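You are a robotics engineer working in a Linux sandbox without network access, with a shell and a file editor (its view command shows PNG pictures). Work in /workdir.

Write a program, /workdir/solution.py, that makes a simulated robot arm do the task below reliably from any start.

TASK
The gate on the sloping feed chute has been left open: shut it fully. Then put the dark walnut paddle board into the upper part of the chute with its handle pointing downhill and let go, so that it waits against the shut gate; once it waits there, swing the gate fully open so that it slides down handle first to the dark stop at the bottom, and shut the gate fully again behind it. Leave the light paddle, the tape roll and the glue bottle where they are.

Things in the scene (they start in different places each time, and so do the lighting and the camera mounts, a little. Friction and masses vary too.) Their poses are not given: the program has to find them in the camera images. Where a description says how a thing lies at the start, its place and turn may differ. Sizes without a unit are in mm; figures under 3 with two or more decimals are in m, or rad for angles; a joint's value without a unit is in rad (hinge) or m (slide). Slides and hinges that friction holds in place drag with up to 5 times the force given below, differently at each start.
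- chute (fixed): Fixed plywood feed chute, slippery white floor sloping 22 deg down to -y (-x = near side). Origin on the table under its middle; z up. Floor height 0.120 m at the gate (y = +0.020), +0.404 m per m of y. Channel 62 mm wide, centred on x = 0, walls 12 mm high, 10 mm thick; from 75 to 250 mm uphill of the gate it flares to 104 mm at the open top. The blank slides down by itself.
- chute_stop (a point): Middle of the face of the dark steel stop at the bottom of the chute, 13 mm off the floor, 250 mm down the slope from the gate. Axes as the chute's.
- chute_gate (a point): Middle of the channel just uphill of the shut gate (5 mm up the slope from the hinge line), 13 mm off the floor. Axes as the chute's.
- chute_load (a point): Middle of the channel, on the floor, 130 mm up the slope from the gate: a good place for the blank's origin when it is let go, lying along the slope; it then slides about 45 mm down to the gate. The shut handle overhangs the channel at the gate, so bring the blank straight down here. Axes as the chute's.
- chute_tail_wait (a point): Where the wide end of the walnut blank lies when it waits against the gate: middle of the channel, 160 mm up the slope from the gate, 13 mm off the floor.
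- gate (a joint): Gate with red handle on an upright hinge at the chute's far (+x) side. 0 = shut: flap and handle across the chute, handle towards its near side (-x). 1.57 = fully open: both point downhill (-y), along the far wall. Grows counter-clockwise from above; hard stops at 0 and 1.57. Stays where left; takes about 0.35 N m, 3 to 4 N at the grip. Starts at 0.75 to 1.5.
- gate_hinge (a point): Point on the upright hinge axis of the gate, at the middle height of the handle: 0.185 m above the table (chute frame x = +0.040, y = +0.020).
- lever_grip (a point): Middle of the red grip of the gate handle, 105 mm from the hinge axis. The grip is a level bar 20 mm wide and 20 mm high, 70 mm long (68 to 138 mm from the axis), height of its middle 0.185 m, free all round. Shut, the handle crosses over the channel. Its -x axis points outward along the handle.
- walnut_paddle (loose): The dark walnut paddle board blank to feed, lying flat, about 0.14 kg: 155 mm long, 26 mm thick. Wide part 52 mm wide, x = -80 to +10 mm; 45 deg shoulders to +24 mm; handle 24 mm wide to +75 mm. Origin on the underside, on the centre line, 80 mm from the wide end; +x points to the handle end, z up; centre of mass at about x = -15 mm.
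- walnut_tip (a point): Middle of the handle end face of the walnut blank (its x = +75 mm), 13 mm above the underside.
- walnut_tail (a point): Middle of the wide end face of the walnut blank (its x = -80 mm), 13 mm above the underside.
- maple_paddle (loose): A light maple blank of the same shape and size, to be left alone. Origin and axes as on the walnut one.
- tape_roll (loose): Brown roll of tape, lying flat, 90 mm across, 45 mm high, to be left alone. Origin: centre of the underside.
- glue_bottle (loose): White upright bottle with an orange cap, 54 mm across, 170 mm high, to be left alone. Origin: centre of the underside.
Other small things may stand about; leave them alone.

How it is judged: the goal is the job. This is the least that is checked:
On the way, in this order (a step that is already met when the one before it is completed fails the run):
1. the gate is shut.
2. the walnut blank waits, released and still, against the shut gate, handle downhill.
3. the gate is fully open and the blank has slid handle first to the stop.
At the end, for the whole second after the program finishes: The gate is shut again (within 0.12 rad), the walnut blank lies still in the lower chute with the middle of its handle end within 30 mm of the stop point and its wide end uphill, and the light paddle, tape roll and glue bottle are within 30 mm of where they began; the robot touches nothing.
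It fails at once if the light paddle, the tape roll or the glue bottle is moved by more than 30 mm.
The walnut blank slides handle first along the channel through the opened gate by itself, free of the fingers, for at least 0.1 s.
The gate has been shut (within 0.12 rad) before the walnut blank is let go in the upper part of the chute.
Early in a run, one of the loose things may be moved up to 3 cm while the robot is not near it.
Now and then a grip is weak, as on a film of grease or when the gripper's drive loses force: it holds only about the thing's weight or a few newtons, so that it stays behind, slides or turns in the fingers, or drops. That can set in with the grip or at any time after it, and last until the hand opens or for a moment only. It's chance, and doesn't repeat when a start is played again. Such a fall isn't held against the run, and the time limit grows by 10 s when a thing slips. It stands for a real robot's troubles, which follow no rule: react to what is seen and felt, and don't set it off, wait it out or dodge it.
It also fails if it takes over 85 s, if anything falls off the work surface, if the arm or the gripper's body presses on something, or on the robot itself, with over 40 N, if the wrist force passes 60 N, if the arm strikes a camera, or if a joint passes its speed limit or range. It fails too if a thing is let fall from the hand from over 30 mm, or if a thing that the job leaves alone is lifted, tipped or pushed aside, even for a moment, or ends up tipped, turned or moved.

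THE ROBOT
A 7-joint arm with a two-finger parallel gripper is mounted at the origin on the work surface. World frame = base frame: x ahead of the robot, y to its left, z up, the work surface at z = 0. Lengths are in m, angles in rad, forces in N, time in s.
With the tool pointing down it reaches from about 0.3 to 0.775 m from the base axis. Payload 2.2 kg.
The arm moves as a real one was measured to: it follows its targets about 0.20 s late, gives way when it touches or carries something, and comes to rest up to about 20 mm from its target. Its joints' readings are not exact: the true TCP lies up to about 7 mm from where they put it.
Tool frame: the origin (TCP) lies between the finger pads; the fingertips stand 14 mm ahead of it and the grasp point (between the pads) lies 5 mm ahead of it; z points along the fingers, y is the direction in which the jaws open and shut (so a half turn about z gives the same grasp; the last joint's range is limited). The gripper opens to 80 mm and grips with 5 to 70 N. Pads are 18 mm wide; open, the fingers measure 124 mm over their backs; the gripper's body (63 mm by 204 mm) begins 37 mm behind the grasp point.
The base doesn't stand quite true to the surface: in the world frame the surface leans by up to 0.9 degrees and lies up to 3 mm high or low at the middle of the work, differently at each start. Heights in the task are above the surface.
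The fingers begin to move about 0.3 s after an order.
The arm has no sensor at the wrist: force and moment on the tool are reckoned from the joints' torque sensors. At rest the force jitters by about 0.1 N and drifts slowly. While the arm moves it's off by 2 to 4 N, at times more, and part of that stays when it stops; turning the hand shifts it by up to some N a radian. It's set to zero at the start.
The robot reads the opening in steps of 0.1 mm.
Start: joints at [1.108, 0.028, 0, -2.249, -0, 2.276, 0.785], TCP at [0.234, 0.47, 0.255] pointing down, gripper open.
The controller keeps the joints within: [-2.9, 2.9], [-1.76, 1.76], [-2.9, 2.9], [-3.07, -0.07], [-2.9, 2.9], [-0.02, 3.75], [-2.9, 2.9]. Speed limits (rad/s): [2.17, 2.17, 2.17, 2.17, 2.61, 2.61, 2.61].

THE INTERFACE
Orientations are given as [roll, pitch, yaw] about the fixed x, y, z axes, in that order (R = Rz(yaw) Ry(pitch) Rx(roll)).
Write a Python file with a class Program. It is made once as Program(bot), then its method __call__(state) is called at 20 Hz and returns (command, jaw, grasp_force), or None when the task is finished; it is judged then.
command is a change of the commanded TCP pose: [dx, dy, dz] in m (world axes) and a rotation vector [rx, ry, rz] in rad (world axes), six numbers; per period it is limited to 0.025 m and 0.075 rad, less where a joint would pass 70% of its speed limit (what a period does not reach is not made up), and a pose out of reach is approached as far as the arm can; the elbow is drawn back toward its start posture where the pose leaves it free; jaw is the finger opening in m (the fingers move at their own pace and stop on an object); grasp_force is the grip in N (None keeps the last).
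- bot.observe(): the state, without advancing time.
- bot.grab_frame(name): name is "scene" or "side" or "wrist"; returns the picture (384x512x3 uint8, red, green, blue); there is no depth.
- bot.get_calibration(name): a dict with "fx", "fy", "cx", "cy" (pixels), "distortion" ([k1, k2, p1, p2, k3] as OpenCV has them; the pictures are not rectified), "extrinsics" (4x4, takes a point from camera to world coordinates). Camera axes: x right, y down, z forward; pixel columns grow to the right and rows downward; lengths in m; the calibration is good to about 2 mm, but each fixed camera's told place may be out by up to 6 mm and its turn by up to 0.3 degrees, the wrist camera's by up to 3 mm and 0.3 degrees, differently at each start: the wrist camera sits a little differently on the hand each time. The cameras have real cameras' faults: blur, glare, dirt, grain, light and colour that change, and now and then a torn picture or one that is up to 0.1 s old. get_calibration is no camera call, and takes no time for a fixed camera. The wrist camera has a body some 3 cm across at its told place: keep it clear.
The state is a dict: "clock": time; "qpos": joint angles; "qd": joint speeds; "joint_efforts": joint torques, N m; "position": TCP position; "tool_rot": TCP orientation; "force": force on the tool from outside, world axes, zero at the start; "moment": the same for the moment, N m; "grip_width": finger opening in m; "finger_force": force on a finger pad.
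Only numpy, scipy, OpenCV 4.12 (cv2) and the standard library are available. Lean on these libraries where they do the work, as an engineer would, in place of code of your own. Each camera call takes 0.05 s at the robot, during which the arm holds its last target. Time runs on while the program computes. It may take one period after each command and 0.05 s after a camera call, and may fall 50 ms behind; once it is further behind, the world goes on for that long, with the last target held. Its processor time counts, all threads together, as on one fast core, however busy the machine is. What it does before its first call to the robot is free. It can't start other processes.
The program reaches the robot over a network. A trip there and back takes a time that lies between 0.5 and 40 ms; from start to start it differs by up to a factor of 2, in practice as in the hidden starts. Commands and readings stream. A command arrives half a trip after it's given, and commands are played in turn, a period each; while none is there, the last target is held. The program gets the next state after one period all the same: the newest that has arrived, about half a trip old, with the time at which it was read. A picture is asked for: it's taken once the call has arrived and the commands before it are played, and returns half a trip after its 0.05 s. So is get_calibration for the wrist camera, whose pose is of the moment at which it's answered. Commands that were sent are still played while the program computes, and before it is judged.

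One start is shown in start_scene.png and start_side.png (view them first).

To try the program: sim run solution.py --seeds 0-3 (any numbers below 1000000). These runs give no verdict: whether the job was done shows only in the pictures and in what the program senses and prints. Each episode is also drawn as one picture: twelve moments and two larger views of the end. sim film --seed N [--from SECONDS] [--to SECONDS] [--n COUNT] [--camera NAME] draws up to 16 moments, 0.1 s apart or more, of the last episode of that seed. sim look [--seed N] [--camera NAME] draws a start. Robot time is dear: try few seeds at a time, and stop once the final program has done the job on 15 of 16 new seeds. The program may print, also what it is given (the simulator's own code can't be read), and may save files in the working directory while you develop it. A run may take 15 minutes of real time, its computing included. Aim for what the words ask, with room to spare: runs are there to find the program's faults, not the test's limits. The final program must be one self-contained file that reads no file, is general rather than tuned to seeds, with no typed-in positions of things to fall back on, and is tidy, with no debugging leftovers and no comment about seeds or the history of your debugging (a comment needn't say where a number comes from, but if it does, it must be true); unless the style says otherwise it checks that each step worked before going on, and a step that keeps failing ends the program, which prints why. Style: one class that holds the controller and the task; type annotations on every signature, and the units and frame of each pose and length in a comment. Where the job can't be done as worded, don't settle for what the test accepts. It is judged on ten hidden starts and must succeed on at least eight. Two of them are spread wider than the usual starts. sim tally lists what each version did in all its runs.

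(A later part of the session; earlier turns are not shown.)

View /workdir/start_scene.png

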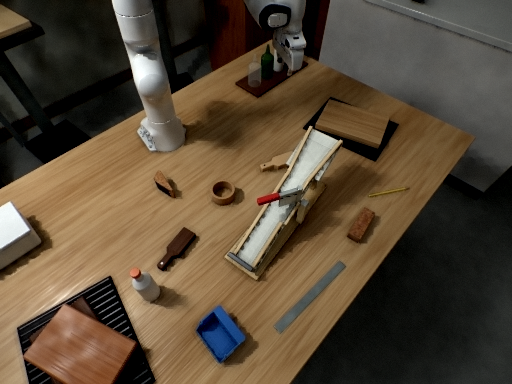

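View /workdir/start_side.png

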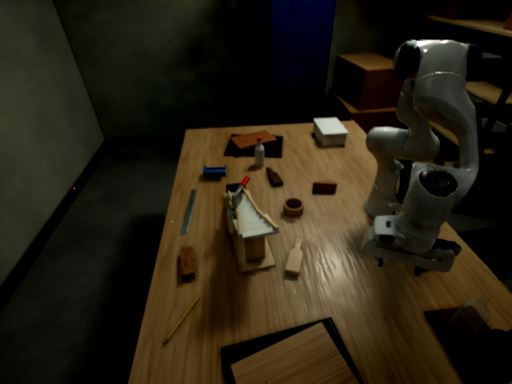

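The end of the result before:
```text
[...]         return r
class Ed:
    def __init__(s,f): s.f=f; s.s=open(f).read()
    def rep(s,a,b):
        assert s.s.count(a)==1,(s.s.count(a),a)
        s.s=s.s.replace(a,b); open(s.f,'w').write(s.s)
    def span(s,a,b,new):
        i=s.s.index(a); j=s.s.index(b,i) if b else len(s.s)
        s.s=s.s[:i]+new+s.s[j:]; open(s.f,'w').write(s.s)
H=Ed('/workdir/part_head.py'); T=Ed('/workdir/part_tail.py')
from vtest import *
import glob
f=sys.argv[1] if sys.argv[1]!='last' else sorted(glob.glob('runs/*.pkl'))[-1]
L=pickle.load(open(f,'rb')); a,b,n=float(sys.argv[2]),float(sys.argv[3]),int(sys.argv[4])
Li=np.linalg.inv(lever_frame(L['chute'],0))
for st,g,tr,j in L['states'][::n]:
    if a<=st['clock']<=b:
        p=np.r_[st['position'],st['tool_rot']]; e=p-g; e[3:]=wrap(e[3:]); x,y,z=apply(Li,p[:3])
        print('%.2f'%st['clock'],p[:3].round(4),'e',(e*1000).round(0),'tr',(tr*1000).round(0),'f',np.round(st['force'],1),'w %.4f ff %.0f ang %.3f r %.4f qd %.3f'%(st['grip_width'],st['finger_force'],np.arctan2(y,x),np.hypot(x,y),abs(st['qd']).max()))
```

```bash
cd /workdir && sed -n '/def swing/,/def set_gate/p' part_tail.py; ls runs; cat > qd.py <<'E'
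import pickle,sys,numpy as np
lim=np.array([2.17]*4+[2.61]*3)
np.set_printoptions(suppress=True,linewidth=200)
for f in sys.argv[1:]:
    L=pickle.load(open(f,'rb')); S=L['states']
    r=np.array([np.abs(s[0]['qd'])/lim for s in S]); t=np.array([s[0]['clock'] for s in S])
    print(f,'max',r.max(0).round(2),'final trim',S[-1][2].round(3))
    i=0
    while i<len(S):
        if r[i].max()>0.58:
            j=i
            while j<len(S) and r[j].max()>0.58: j+=1
            k=i+r[i:j].max(1).argmax()
            print('  t %.1f-%.1f'%(t[i],t[j-1]),'joint',r[k].argmax()+1,r[k].max().round(2),'goal',S[k-4][1].round(2),'dgoal/s',((S[k-4][1]-S[k-5][1])/0.05).round(2),'q',np.round(S[k][0]['qpos'],2))
            i=j
        i+=1
E
python3 qd.py runs/*.pkl; sim tally | tail -30
```

```text
    def swing(self, target: float) -> Steps:
        """Turn the held gate towards its hard stop at `target` rad until it goes no further.

        The arm is soft, so its goal runs ahead along the arc by as much as the hinge's drag asks.
        """
        way = np.sign(target - GATE_OPEN / 2)
        to_shut_lever = np.linalg.inv(lever_frame(self.chute, 0.0))
        strained = self.bump_guard(35.0)
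        aim, rate, angles = self.gate, 0.0, []  # rad, rad/s, rad
        while not strained():
            x, y, _ = apply(to_shut_lever, self.pose[:3])
            hand = np.arctan2(y, x)
            slack = max(self.width - GRIP_WIDTH, 0.0) / 2 / GRIP_RADIUS  # jaws forced apart
            self.gate = hand - way * slack
            angles.append(self.gate)
            left, lead = way * (target - self.gate), way * (aim - hand)
            moved = abs(angles[-1] - angles[0]) > 0.05
            stalled = len(angles) > 8 and abs(angles[-1] - angles[-8]) < 0.012
            if (stalled and left < 0.1 and (moved or lead > 0.5)) or left < -0.15 or lead > 0.9:
                break
            rate = min(rate + 3.0 * PERIOD, np.clip(2.4 * (left - 0.05), 0.28, 1.0))
            aim += way * rate * PERIOD
            ahead = hand + way * min(lead, rate * LAG)
            self.goal = self.grip_pose(ahead)
            self.goal[:3] += (aim - ahead) * GRIP_RADIUS * lever_frame(self.chute, ahead)[:3, 1]
            yield
        self.gate = np.clip(self.gate, 0.0, GATE_OPEN)

    def set_gate(self, target: float) -> Steps:
r_23387040.pkl
r_23387040.txt
r_23387122.pkl
r_23387122.txt
r_23387137.pkl
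r_23387137.txt
r_23387140.pkl
r_23387140.txt
r_23431925.pkl
r_23431925.txt
r_23432040.pkl
r_23432040.txt
r_23433845.pkl
r_23433845.txt
r_23433877.pkl
r_23433877.txt
runs/r_23387040.pkl max [0.3  0.43 0.2  0.4  0.23 0.33 0.58] final trim [-0.002 -0.002  0.005 -0.001  0.003 -0.003]
  t 4.3-4.3 joint 7 0.58 goal [ 0.54 -0.08  0.37  3.14 -0.21  0.39] dgoal/s [ 0.16 -0.2  -0.12  0.    0.38  0.93] q [ 0.21 -0.24 -0.36 -2.27  0.04  2.27  0.3 ]
runs/r_23387122.pkl max [0.3  0.46 0.16 0.5  0.21 0.4  0.56] final trim [-0.    -0.     0.006 -0.002  0.004 -0.003]
runs/r_23387137.pkl max [0.3  0.47 0.15 0.6  0.29 0.35 0.58] final trim [-0.006 -0.001  0.006  0.004  0.    -0.007]
  t 24.5-24.6 joint 4 0.6 goal [ 0.65  0.12  0.3   3.15 -0.6   1.44] dgoal/s [ 0.28 -0.01  0.    0.02 -0.58  0.57] q [-0.09  0.19  0.19 -1.96  0.6   2.21 -0.85]
  t 32.0-32.1 joint 7 0.58 goal [ 0.65  0.06  0.3   3.15 -0.32  0.67] dgoal/s [-0.05 -0.08  0.   -0.01  0.47 -1.06] q [-0.09  0.26  0.15 -1.9   0.28  2.38 -0.1 ]
runs/r_23387140.pkl max [0.3  0.44 0.16 0.46 0.67 0.39 0.61] final trim [-0.001 -0.001  0.005 -0.005  0.024 -0.002]
  t 18.7-18.8 joint 5 0.67 goal [ 0.4   0.2   0.14  3.14 -0.13  1.37] dgoal/s [-0.01  0.03  0.   -0.    0.8   0.04] q [ 0.53  0.04 -0.06 -2.65  0.44  2.78 -0.55]
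runs/r_23431925.pkl max [0.3  0.55 0.18 0.46 0.27 0.36 0.49] final trim [-0.005 -0.003  0.006  0.     0.001 -0.011]
runs/r_23432040.pkl max [0.3  0.37 0.2  0.31 0.23 0.29 0.59] final trim [-0.    -0.002  0.005 -0.004  0.004 -0.005]
  t 4.4-4.5 joint 7 0.59 goal [ 0.52 -0.09  0.37  3.14 -0.22  0.46] dgoal/s [ 0.11 -0.19 -0.1   0.    0.31  0.97] q [ 0.21 -0.27 -0.38 -2.29  0.05  2.26  0.2 ]
runs/r_23433845.pkl max [0.53 0.61 0.63 0.64 0.7  0.52 0.6 ] final trim [-0.001  0.006  0.022 -0.198 -0.2    0.013]
  t 19.1-19.5 joint 5 0.7 goal [ 0.42 -0.07  0.13  3.    0.07  2.26] dgoal/s [ 0.    0.02  0.   -0.39 -0.61  0.04] q [-0.36  0.    0.17 -2.75 -0.22  2.92 -1.44]
  t 25.3-25.3 joint 2 0.59 goal [ 0.42 -0.06  0.18  2.95  0.01  2.27] dgoal/s [0.   0.   0.36 0.   0.   0.  ] q [-0.79 -0.03  0.63 -2.68  0.46  2.73 -2.04]
  t 26.2-26.4 joint 4 0.64 goal [ 0.5  -0.13  0.36  3.1  -0.18  2.27] dgoal/s [ 0.19 -0.15  0.13  0.35 -0.43  0.  ] q [-0.67 -0.21  0.39 -2.21  0.2   1.96 -1.88]
  t 28.3-28.4 joint 4 0.62 goal [ 0.45 -0.1   0.33  3.14  0.11  2.29] dgoal/s [-0.18  0.12 -0.12 -0.    0.91  0.08] q [-0.5  -0.13  0.28 -2.22  0.03  2.1  -1.76]
  t 29.2-29.4 joint 5 0.66 goal [ 0.42 -0.07  0.15  3.14  0.3   2.31] dgoal/s [ 0.    0.   -0.21  0.    0.    0.  ] q [-0.63 -0.17  0.45 -2.79 -0.54  2.83 -1.22]
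  t 30.7-31.0 joint 5 0.7 goal [ 0.42 -0.07  0.13  3.    0.07  2.32] dgoal/s [ 0.    0.02  0.   -0.39 -0.61  0.04] q [-0.6   0.01  0.41 -2.75 -0.22  2.93 -1.48]
  t 38.0-38.2 joint 2 0.61 goal [ 0.42 -0.06  0.18  2.95  0.01  2.33] dgoal/s [0.   0.   0.35 0.   0.   0.  ] q [-0.87 -0.04  0.71 -2.67  0.49  2.71 -2.13]
  t 39.0-39.2 joint 4 0.64 goal [ 0.5  -0.12  0.36  3.1  -0.18  2.33] dgoal/s [ 0.2  -0.14  0.13  0.35 -0.43 -0.  ] q [-0.74 -0.21  0.46 -2.21  0.2   1.95 -1.95]
  t 40.9-41.1 joint 4 0.64 goal [ 0.46 -0.09  0.33  3.14  0.11  2.33] dgoal/s [-0.19  0.12 -0.12 -0.    0.91  0.01] q [-0.55 -0.13  0.34 -2.22  0.05  2.1  -1.82]
  t 41.9-42.0 joint 5 0.67 goal [ 0.42 -0.07  0.15  3.14  0.3   2.34] dgoal/s [ 0.    0.   -0.21  0.    0.    0.  ] q [-0.69 -0.18  0.52 -2.8  -0.5   2.85 -1.28]
  t 43.3-43.7 joint 5 0.7 goal [ 0.42 -0.06  0.13  3.    0.07  2.36] dgoal/s [ 0.    0.02  0.   -0.39 -0.61  0.06] q [-0.65 -0.    0.47 -2.75 -0.2   2.93 -1.51]
  t 51.0-51.1 joint 3 0.63 goal [ 0.42 -0.06  0.1   2.95  0.01  2.36] dgoal/s [0.   0.   0.27 0.   0.   0.  ] q [-0.74  0.26  0.56 -2.71  0.09  3.1  -1.87]
  t 51.3-51.3 joint 2 0.58 goal [ 0.42 -0.06  0.2   2.95  0.01  2.36] dgoal/s [0.   0.   0.35 0.   0.   0.  ] q [-0.91 -0.03  0.78 -2.7   0.49  2.81 -2.15]
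runs/r_23433877.pkl max [0.3  0.4  0.21 0.38 0.18 0.36 0.59] final trim [-0.002 -0.002  0.006 -0.003  0.004 -0.004]
  t 4.4-4.5 joint 7 0.59 goal [ 0.54 -0.07  0.37  3.14 -0.22  0.45] dgoal/s [ 0.16 -0.16 -0.11  0.    0.34  1.01] q [ 0.22 -0.23 -0.35 -2.26  0.06  2.27  0.25]
version 1, explore.py: 1 runs, on seeds 0; peak wrist force 1 N, highest fall 0 mm, largest shift of a thing to be left alone 0 mm
version 2, explore.py: 6 runs, on seeds 1-6; peak wrist force 2 N, highest fall 0 mm, largest shift of a thing to be left alone 0 mm
version 3, dev.py: 1 runs, on seeds 1; peak wrist force 21 N, highest fall 4 mm, largest shift of a thing to be left alone 0 mm
version 4, dev.py: 4 runs, on seeds 0,2,103,109; peak wrist force 27 N, highest fall 5 mm, largest shift of a thing to be left alone 0 mm
version 5, drop.py: 4 runs, on seeds 3,5,101,163; peak wrist force 14 N, highest fall 230 mm, largest shift of a thing to be left alone 2 mm
version 6, drop.py: 4 runs, on seeds 5,124,127,164; peak wrist force 18 N, highest fall 193 mm, largest shift of a thing to be left alone 0 mm
version 7, dev.py: 8 runs, on seeds 200-207; peak wrist force 27 N, highest fall 5 mm, largest shift of a thing to be left alone 0 mm
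The program as it stands hasn't run.
```

```bash
cd /workdir && cat shots.py; for f in runs/*.txt; do echo $f; grep -n -E "shot|blank " $f | tail -7 | cut -c1-170; done
```

```bash
cd /workdir && cat vtest.py; ls old | head -50; ls data | head
```

```text
from vtest import *
import glob
f=sys.argv[1] if sys.argv[1]!='last' else sorted(glob.glob('runs/*.pkl'))[-1]
L=pickle.load(open(f,'rb')); idx=[int(a) for a in sys.argv[2:]] or range(len(L['shots']))
out=[]
for i in idx:
    t,im,c,tool,j=L['shots'][i]; shot=make_shot(im,c,tool,j)
    v=im.copy(); v[np.isnan(shot['red'])]=v[np.isnan(shot['red'])]*.8; cv2.putText(v,'%d %.1f'%(i,t),(5,20),0,.6,(0,0,255),2); out.append(v)
while len(out)%4: out.append(0*out[0])
cv2.imwrite('m1.png',np.vstack([np.hstack(out[i:i+4]) for i in range(0,len(out),4)])[...,::-1])
runs/r_23387040.txt
33:29.6 < place_blank  w 0.0609 f [1.3 1.7 2.9] err [ 0.0007  0.0003  0.0005 -0.0048 -0.0036  0.0028] gate -0.004
34:33.1 shot 6
36:33.1   blank [ 0.6656 -0.0249  0.1507  0.0109  0.3809 -1.7151] 0.78 d [-0.001   0.0039 -0.0002  0.0012  0.0014 -0.0034]
43:40.6 shot 7
45:40.6   blank [ 0.6266 -0.2693  0.0539  0.0096  0.3696 -1.7104] 0.75 d [ 0.0007 -0.0004  0.0016 -0.0019 -0.0099  0.0012]
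52:48.0 shot 8
54:48.0   blank [ 0.6246 -0.2684  0.0548  0.0284  0.3748 -1.6895] 0.66 d [-0.0002 -0.0025  0.0022  0.0092 -0.0043  0.0206]
runs/r_23387122.txt
48:29.5 < place_blank  w 0.0609 f [-2.   1.3  0.6] err [ 0.0017 -0.001   0.0001 -0.0061  0.0004 -0.0009] gate -0.0026
49:33.0 shot 6
51:33.0   blank [ 0.5323  0.2031  0.1522  0.0068  0.3712 -1.3086] 0.83 d [ 0.0012  0.003  -0.0009  0.0044 -0.007  -0.002 ]
58:40.0 shot 7
60:40.0   blank [ 0.5953 -0.0384  0.0567  0.0098  0.3783 -1.3052] 0.59 d [0.0044 0.0008 0.0025 0.0062 0.0001 0.0011]
67:47.0 shot 8
69:47.0   blank [ 0.5898 -0.0364  0.055   0.0053  0.3783 -1.3043] 0.76 d [ 0.0019 -0.004  -0.0003  0.0013  0.0001  0.002 ]
runs/r_23387137.txt
33:30.0 < place_blank  w 0.0609 f [ 0.6  1.6 -2.1] err [ 0.0002  0.0005  0.0011 -0.0035 -0.0069  0.0015] gate 0.0003
34:33.5 shot 6
36:33.5   blank [ 0.689   0.0829  0.1525 -0.0134  0.3692 -1.6567] 0.89 d [ 0.0023  0.002  -0.0067  0.0018 -0.0073 -0.0316]
43:40.3 shot 7
45:40.3   blank [ 0.6725 -0.1659  0.0551 -0.0158  0.3806 -1.6249] 0.57 d [ 0.0059 -0.0015 -0.0055 -0.0123  0.0039 -0.0019]
52:47.1 shot 8
54:47.1   blank [ 0.6708 -0.1646  0.0586  0.0057  0.3858 -1.605 ] 0.85 d [ 0.0035 -0.0033 -0.0028  0.0019  0.0091  0.0166]
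runs/r_23387140.txt
33:29.6 < place_blank  w 0.0611 f [ 0.7  0.2 -0.7] err [ 0.0004  0.0002  0.0003 -0.0027 -0.0045  0.0005] gate -0.0074
34:33.1 shot 6
36:33.1   blank [ 0.6165  0.1559  0.1548  0.0065  0.3721 -1.4938] 0.82 d [-0.0007  0.0045  0.0005  0.0037  0.0009  0.0015]
43:40.2 shot 7
45:40.2   blank [ 0.6266 -0.0937  0.057  -0.0029  0.371  -1.501 ] 0.52 d [ 0.0035 -0.0042 -0.     -0.003  -0.0003 -0.0052]
52:47.2 shot 8
54:47.2   blank [ 0.627  -0.0923  0.0576  0.0052  0.3743 -1.4907] 0.76 d [ 0.002  -0.0036  0.      0.0013  0.0031  0.0044]
runs/r_23431925.txt
65:29.5 < place_blank  w 0.0616 f [-1.1 -0.1 -0.4] err [ 0.0008 -0.0006  0.0006 -0.0054  0.0049  0.0035] gate 0.0047
66:32.8 shot 7
68:32.8   blank [ 0.6754  0.1201  0.1562  0.0086  0.3796 -1.6206] 0.69 d [-0.0012  0.0056  0.0042  0.0037  0.0075 -0.0101]
75:39.9 shot 8
77:39.9   blank [ 0.6602 -0.1302  0.0551 -0.0009  0.365  -1.6334] 0.73 d [ 0.005   0.0002  0.0012 -0.0011 -0.0071 -0.022 ]
84:46.7 shot 9
86:46.7   blank [ 0.6617 -0.126   0.0612 -0.0175  0.3704 -1.6663] 0.45 d [-0.0011  0.0015  0.0053 -0.0058 -0.0016 -0.0527]
runs/r_23432040.txt
34:28.7 < place_blank  w 0.0609 f [0.2 0.4 2.5] err [ 0.0004  0.0009  0.0002 -0.0022 -0.0038  0.0026] gate 0.0105
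35:32.1 shot 6
37:32.1   blank [ 0.6245 -0.0436  0.1504  0.0143  0.3631 -1.7919] 0.76 d [-0.0008  0.0032 -0.0051  0.0046 -0.0068  0.0061]
44:39.2 shot 7
46:39.2   blank [ 0.5585 -0.2862  0.0573 -0.0104  0.3647 -1.8335] 0.67 d [ 0.003  -0.0064 -0.0009 -0.005  -0.0054 -0.0327]
53:46.1 shot 8
55:46.1   blank [ 0.5643 -0.2866  0.0641 -0.027   0.3694 -1.8813] 0.38 d [-0.0003 -0.0006  0.005  -0.0043 -0.     -0.0773]
runs/r_23433845.txt
57:58.4 < place_blank  w 0.0622 f [-0.2  1.  -0.4] err [-0.      0.0008  0.0008  0.0047  0.0636  0.0269] gate -0.0075
58:61.9 shot 10
60:61.9   blank [ 0.577   0.132   0.1482 -0.007   0.3807 -1.4157] 0.81 d [ 0.0001  0.0019 -0.0051 -0.0153  0.0046  0.0278]
67:69.6 shot 11
69:69.6   blank [ 0.6094 -0.1134  0.0589  0.0296  0.3712 -1.3629] 0.35 d [-0.0009  0.0034  0.0028  0.0019 -0.004   0.077 ]
76:78.1 shot 12
78:78.1   blank [ 0.6016 -0.1176  0.0533 -0.0018  0.3721 -1.4418] 0.76 d [ 0.0041 -0.0049 -0.0013 -0.0006 -0.0041  0.0036]
runs/r_23433877.txt
34:27.4 < place_blank  w 0.0609 f [-1.7 -2.3 -1.5] err [ 0.0006 -0.0003  0.0001 -0.0032 -0.0003  0.0011] gate 0.0067
35:30.8 shot 6
37:30.8   blank [ 0.6518  0.006   0.1544  0.0037  0.372  -1.6116] 0.66 d [-0.0016  0.0044  0.0021 -0.0031  0.0059  0.012 ]
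44:37.8 shot 7
46:37.8   blank [ 0.6298 -0.2407  0.0605 -0.0003  0.3663 -1.6507] 0.71 d [-0.0008 -0.0044  0.0031  0.0069  0.0002 -0.0245]
53:44.9 shot 8
55:44.9   blank [ 0.6315 -0.2422  0.059  -0.0002  0.3644 -1.6286] 0.51 d [ 0.001  -0.0026  0.0023 -0.0009 -0.0017 -0.0039]
```

```text
import sys,time,pickle
from part_head import *
cv2.setNumThreads(1)
np.set_printoptions(precision=4,suppress=True,linewidth=160)
def draw(im,shot,frame,edges,col,S=2):
    to_eye = apply(np.linalg.inv(frame), shot["eye"]) - edges[:, 0]
    facing = np.einsum("nij,nj->ni", edges[:, 2:], to_eye) > 0
    for p in project(shot,apply(frame,edges[facing[:,0]!=facing[:,1],0])): cv2.circle(im,tuple(np.int32((p*S+(S-1)/2)*4)),4,col,-1,shift=2)
if __name__=='__main__':
  out=[]
  for i in range(0,7):
    fr,_=pickle.load(open(f'data/ex_{i}.pkl','rb'))
    for k in ((3,7) if i else (5,9)):
        n,im,c,st=fr[k]; t=time.process_time()
        shot=make_shot(im,c,frame_of(np.r_[st['position'],st['tool_rot']]),st['grip_width']); t1=time.process_time()
        ch,g,q=find_chute(shot); t2=time.process_time()
        b,qb=find_blank(shot,frame_of((.52,0,0,0,0,0)),(.33,.55),FLAT); t3=time.process_time()
        print(i,ch,round(g,3),round(q,2),'|',pose_of(b),round(qb,2),np.diff([t,t1,t2,t3]).round(2), apply(np.linalg.inv(frame_of(ch)),apply(b,(-.015,0,0))))
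        t=time.process_time();print('    ',find_bottle(shot,np.array([.5,-.25])),find_bottle(shot,np.array([.5,.2])),find_tape(shot,np.array([.45,-.15])),find_tape(shot,np.array([.45,.35])),time.process_time()-t)
        v=im.copy(); v[np.isnan(shot['red'])]//=2; v=cv2.resize(v,None,fx=2,fy=2,interpolation=cv2.INTER_CUBIC)
        draw(v,shot,slope_frame(ch),WALL_EDGES,(0,0,255));draw(v,shot,slope_frame(ch),STOP_EDGES,(0,255,0));draw(v,shot,lever_frame(ch,g),GRIP_EDGES,(0,255,255));draw(v,shot,b,BLANK_EDGES,(0,255,0))
        out.append(v)
  cv2.imwrite('m1.png',np.vstack([np.hstack([out[2],out[3]]),np.hstack([out[5],out[11]])])[...,::-1])
r_22446926.pkl
r_22446926.txt
r_22653611.pkl
r_22653611.txt
r_22657134.pkl
r_22657134.txt
r_22666992.pkl
r_22666992.txt
r_22672946.pkl
r_22672946.txt
r_22912314.pkl
r_22912314.txt
r_22921973.pkl
r_22921973.txt
r_22922680.pkl
r_22922680.txt
r_23206678.pkl
r_23206678.txt
r_23206682.pkl
r_23206682.txt
r_23206689.pkl
r_23206689.txt
r_23206768.pkl
r_23206768.txt
ex_0.pkl
ex_1.pkl
ex_2.pkl
ex_3.pkl
ex_4.pkl
ex_5.pkl
ex_6.pkl
```

```bash
cd /workdir && cat > rest.py <<'E'
from vtest import *
import glob
def rests(view,chute,tip_y,flip=False,mode=0):
    wanted = slope_frame(chute) @ (frame_of((0, tip_y + BLANK_TIP_X, 0, 0, 0, -np.pi / 2)) if not flip else frame_of((0, tip_y + 0.08, 0, 0, 0, np.pi / 2)))
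    if mode==0:
        blank,q=fit_blank(view,wanted,np.array([0.01, 0.005, 0.003, 0.02, 0.02, 0.08]),(14,8,4),0.4)
    else:
        blank,q=max((fit_blank(view,wanted@frame_of((0,y,0,0,0,0)),np.array([0.008, 0.004, 0.002, 0.01, 0.01, 0.03]),(7,4,3),0.4) for y in (0,-0.006,0.006)),key=lambda r:r[1])
    off=pose_of(np.linalg.inv(wanted)@blank)
    return blank,q,off
if __name__=='__main__':
  out=[]
  for f in sorted(glob.glob('runs/*.pkl')+glob.glob('old/r_22[46]*.pkl')):
    L=pickle.load(open(f,'rb')); ch=L['chute']
    print(f)
    for i,y in ((-3,WAIT_Y),(-2,STOP_Y),(-1,STOP_Y)):
        t,im,c,tool,j=L['shots'][i]; v=make_shot(im,c,tool,j)
        t0=time.process_time(); b,q,o=rests(v,ch,y,mode=1); dt=time.process_time()-t0
        s='  old %.2f new %.2f %s %.2fs| neg'%(rests(v,ch,y)[1],q,o[[0,1,5]],dt)
        for kw in (dict(tip_y=y,flip=True),dict(tip_y=y+0.03),dict(tip_y=y+0.06),dict(tip_y=WAIT_Y+STOP_Y-y)):
            r=rests(v,ch,mode=1,**kw); s+=' %.2f(%.3f)'%(r[1],r[2][0])
        print(s)
        if q<0.6:
            p=cv2.resize(im,None,fx=2,fy=2,interpolation=cv2.INTER_CUBIC); draw(p,v,b,BLANK_EDGES,(0,255,0)); out.append(p)
  out=out[:4]
  while len(out)%2 or not out: out.append(np.zeros((768,1024,3),np.uint8))
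  cv2.imwrite('m1.png',np.vstack([np.hstack(out[i:i+2]) for i in range(0,len(out),2)])[...,::-1])
E
python3 rest.py
```

```text
old/r_22446926.pkl
  old 0.00 new 0.00 [0. 0. 0.] 0.01s| neg 0.00(0.000) 0.00(0.000) 0.00(0.000) 0.70(0.005)
  old 0.79 new 0.79 [ 0.0059 -0.0041 -0.0031] 0.04s| neg 0.44(-0.004) 0.36(0.002) 0.00(-0.001) 0.00(0.000)
  old 0.78 new 0.80 [ 0.0006 -0.0032  0.0082] 0.03s| neg 0.46(-0.001) 0.59(0.012) 0.00(-0.001) 0.00(0.001)
old/r_22653611.pkl
  old 0.88 new 0.88 [ 0.0007  0.0029 -0.0039] 0.03s| neg 0.42(0.003) 0.53(0.009) 0.00(0.008) 0.00(0.008)
  old 0.49 new 0.51 [ 0.0039  0.0018 -0.0048] 0.03s| neg 0.33(-0.004) 0.40(0.007) 0.00(0.003) 0.00(0.000)
  old 0.74 new 0.74 [ 0.0023 -0.0038  0.0022] 0.03s| neg 0.41(-0.002) 0.54(0.013) 0.32(0.002) 0.00(0.006)
old/r_22657134.pkl
  old 0.75 new 0.72 [ 0.0003 -0.0019 -0.019 ] 0.04s| neg 0.48(0.007) 0.45(0.006) 0.00(0.001) 0.00(-0.019)
  old 0.48 new 0.51 [ 0.0006  0.0012 -0.0162] 0.03s| neg 0.35(0.001) 0.34(-0.003) 0.29(0.002) 0.00(0.000)
  old 0.80 new 0.84 [ 0.0005 -0.0034  0.0141] 0.03s| neg 0.51(0.000) 0.59(0.010) 0.42(0.005) 0.00(-0.006)
old/r_22666992.pkl
  old 0.00 new 0.00 [ 0.0066 -0.0047 -0.0073] 0.03s| neg 0.00(-0.006) 0.00(0.000) 0.00(0.001) 0.77(0.006)
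  old 0.77 new 0.76 [ 0.0055 -0.0076  0.0045] 0.03s| neg 0.46(-0.006) 0.51(0.006) 0.00(0.001) 0.00(0.003)
  old 0.76 new 0.78 [ 0.0056 -0.0047 -0.0131] 0.03s| neg 0.47(-0.003) 0.57(0.014) 0.00(0.014) 0.00(0.006)
old/r_22672946.pkl
  old 0.81 new 0.81 [-0.0009  0.0034  0.0022] 0.03s| neg 0.40(0.006) 0.60(0.011) 0.00(0.006) 0.00(-0.016)
  old 0.73 new 0.70 [-0.0058 -0.0009 -0.0306] 0.03s| neg 0.31(0.006) 0.52(0.004) 0.00(0.000) 0.00(-0.000)
  old 0.78 new 0.76 [ 0.0002 -0.0044  0.001 ] 0.03s| neg 0.40(0.000) 0.54(0.011) 0.00(-0.003) 0.00(0.006)
runs/r_23387040.pkl
  old 0.78 new 0.78 [-0.001   0.0038 -0.003 ] 0.03s| neg 0.39(0.005) 0.49(0.009) 0.00(0.009) 0.00(-0.012)
  old 0.75 new 0.73 [ 0.0006 -0.0006 -0.0032] 0.03s| neg 0.36(-0.001) 0.49(0.009) 0.00(-0.001) 0.00(0.000)
  old 0.66 new 0.68 [ 0.0007 -0.0037  0.005 ] 0.03s| neg 0.40(-0.001) 0.48(0.012) 0.00(-0.001) 0.00(-0.001)
runs/r_23387122.pkl
  old 0.83 new 0.83 [ 0.0012  0.003  -0.0018] 0.03s| neg 0.37(0.005) 0.51(0.007) 0.00(0.009) 0.00(-0.016)
  old 0.59 new 0.60 [ 0.0061 -0.0004  0.0016] 0.03s| neg 0.44(-0.005) 0.32(0.004) 0.00(0.003) 0.00(0.000)
  old 0.76 new 0.77 [ 0.0017 -0.0039  0.0029] 0.03s| neg 0.46(-0.002) 0.51(0.013) 0.00(0.002) 0.00(0.003)
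runs/r_23387137.pkl
  old 0.89 new 0.90 [ 0.003   0.002  -0.0308] 0.03s| neg 0.44(0.005) 0.47(0.007) 0.00(0.002) 0.00(-0.012)
  old 0.57 new 0.54 [ 0.0037 -0.0021 -0.0318] 0.03s| neg 0.32(-0.002) 0.38(0.001) 0.00(-0.005) 0.00(-0.001)
  old 0.85 new 0.85 [ 0.0029 -0.0033  0.0155] 0.03s| neg 0.46(-0.002) 0.54(0.011) 0.00(-0.002) 0.00(-0.004)
runs/r_23387140.pkl
  old 0.82 new 0.82 [-0.0007  0.0044  0.0018] 0.03s| neg 0.52(0.004) 0.55(0.011) 0.00(0.008) 0.00(-0.014)
  old 0.52 new 0.53 [ 0.003  -0.0037 -0.0021] 0.03s| neg 0.25(-0.003) 0.35(0.013) 0.00(-0.001) 0.00(-0.000)
  old 0.76 new 0.76 [ 0.0021 -0.0037  0.0038] 0.03s| neg 0.36(-0.003) 0.54(0.013) 0.00(0.001) 0.00(-0.004)
runs/r_23431925.pkl
  old 0.69 new 0.69 [-0.003   0.0049 -0.0032] 0.03s| neg 0.54(0.004) 0.48(0.012) 0.00(-0.002) 0.00(-0.013)
  old 0.73 new 0.75 [ 0.0052  0.0003 -0.0164] 0.03s| neg 0.40(-0.004) 0.53(0.006) 0.43(0.006) 0.00(0.000)
  old 0.45 new 0.56 [ 0.0024 -0.0011  0.0037] 0.03s| neg 0.31(-0.002) 0.45(0.009) 0.00(-0.004) 0.00(-0.003)
runs/r_23432040.pkl
  old 0.76 new 0.61 [0.0003 0.0036 0.0007] 0.04s| neg 0.43(0.002) 0.41(0.013) 0.00(0.000) 0.00(-0.002)
  old 0.67 new 0.70 [ 0.0027 -0.0064 -0.0324] 0.04s| neg 0.27(-0.002) 0.43(0.009) 0.00(-0.005) 0.00(-0.000)
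  old 0.38 new 0.74 [ 0.0049 -0.0038  0.002 ] 0.03s| neg 0.45(-0.003) 0.46(0.016) 0.00(-0.004) 0.00(0.002)
runs/r_23433845.pkl
  old 0.81 new 0.80 [0.0004 0.0022 0.0252] 0.04s| neg 0.53(0.005) 0.50(0.004) 0.00(0.001) 0.00(-0.011)
  old 0.35 new 0.49 [ 0.0004 -0.0015  0.0055] 0.03s| neg 0.30(-0.000) 0.34(0.008) 0.44(0.005) 0.00(0.000)
  old 0.76 new 0.78 [ 0.0038 -0.0054  0.0002] 0.03s| neg 0.51(-0.003) 0.53(0.010) 0.00(-0.001) 0.00(-0.005)
runs/r_23433877.pkl
  old 0.66 new 0.66 [-0.0018  0.0043  0.0123] 0.03s| neg 0.59(0.004) 0.42(-0.005) 0.00(0.001) 0.00(-0.003)
  old 0.71 new 0.67 [ 0.0009 -0.0057 -0.0249] 0.03s| neg 0.27(-0.002) 0.44(0.006) 0.00(-0.001) 0.00(-0.000)
  old 0.51 new 0.70 [ 0.0027 -0.0031  0.0055] 0.03s| neg 0.39(-0.002) 0.51(0.015) 0.00(0.010) 0.00(-0.005)
```

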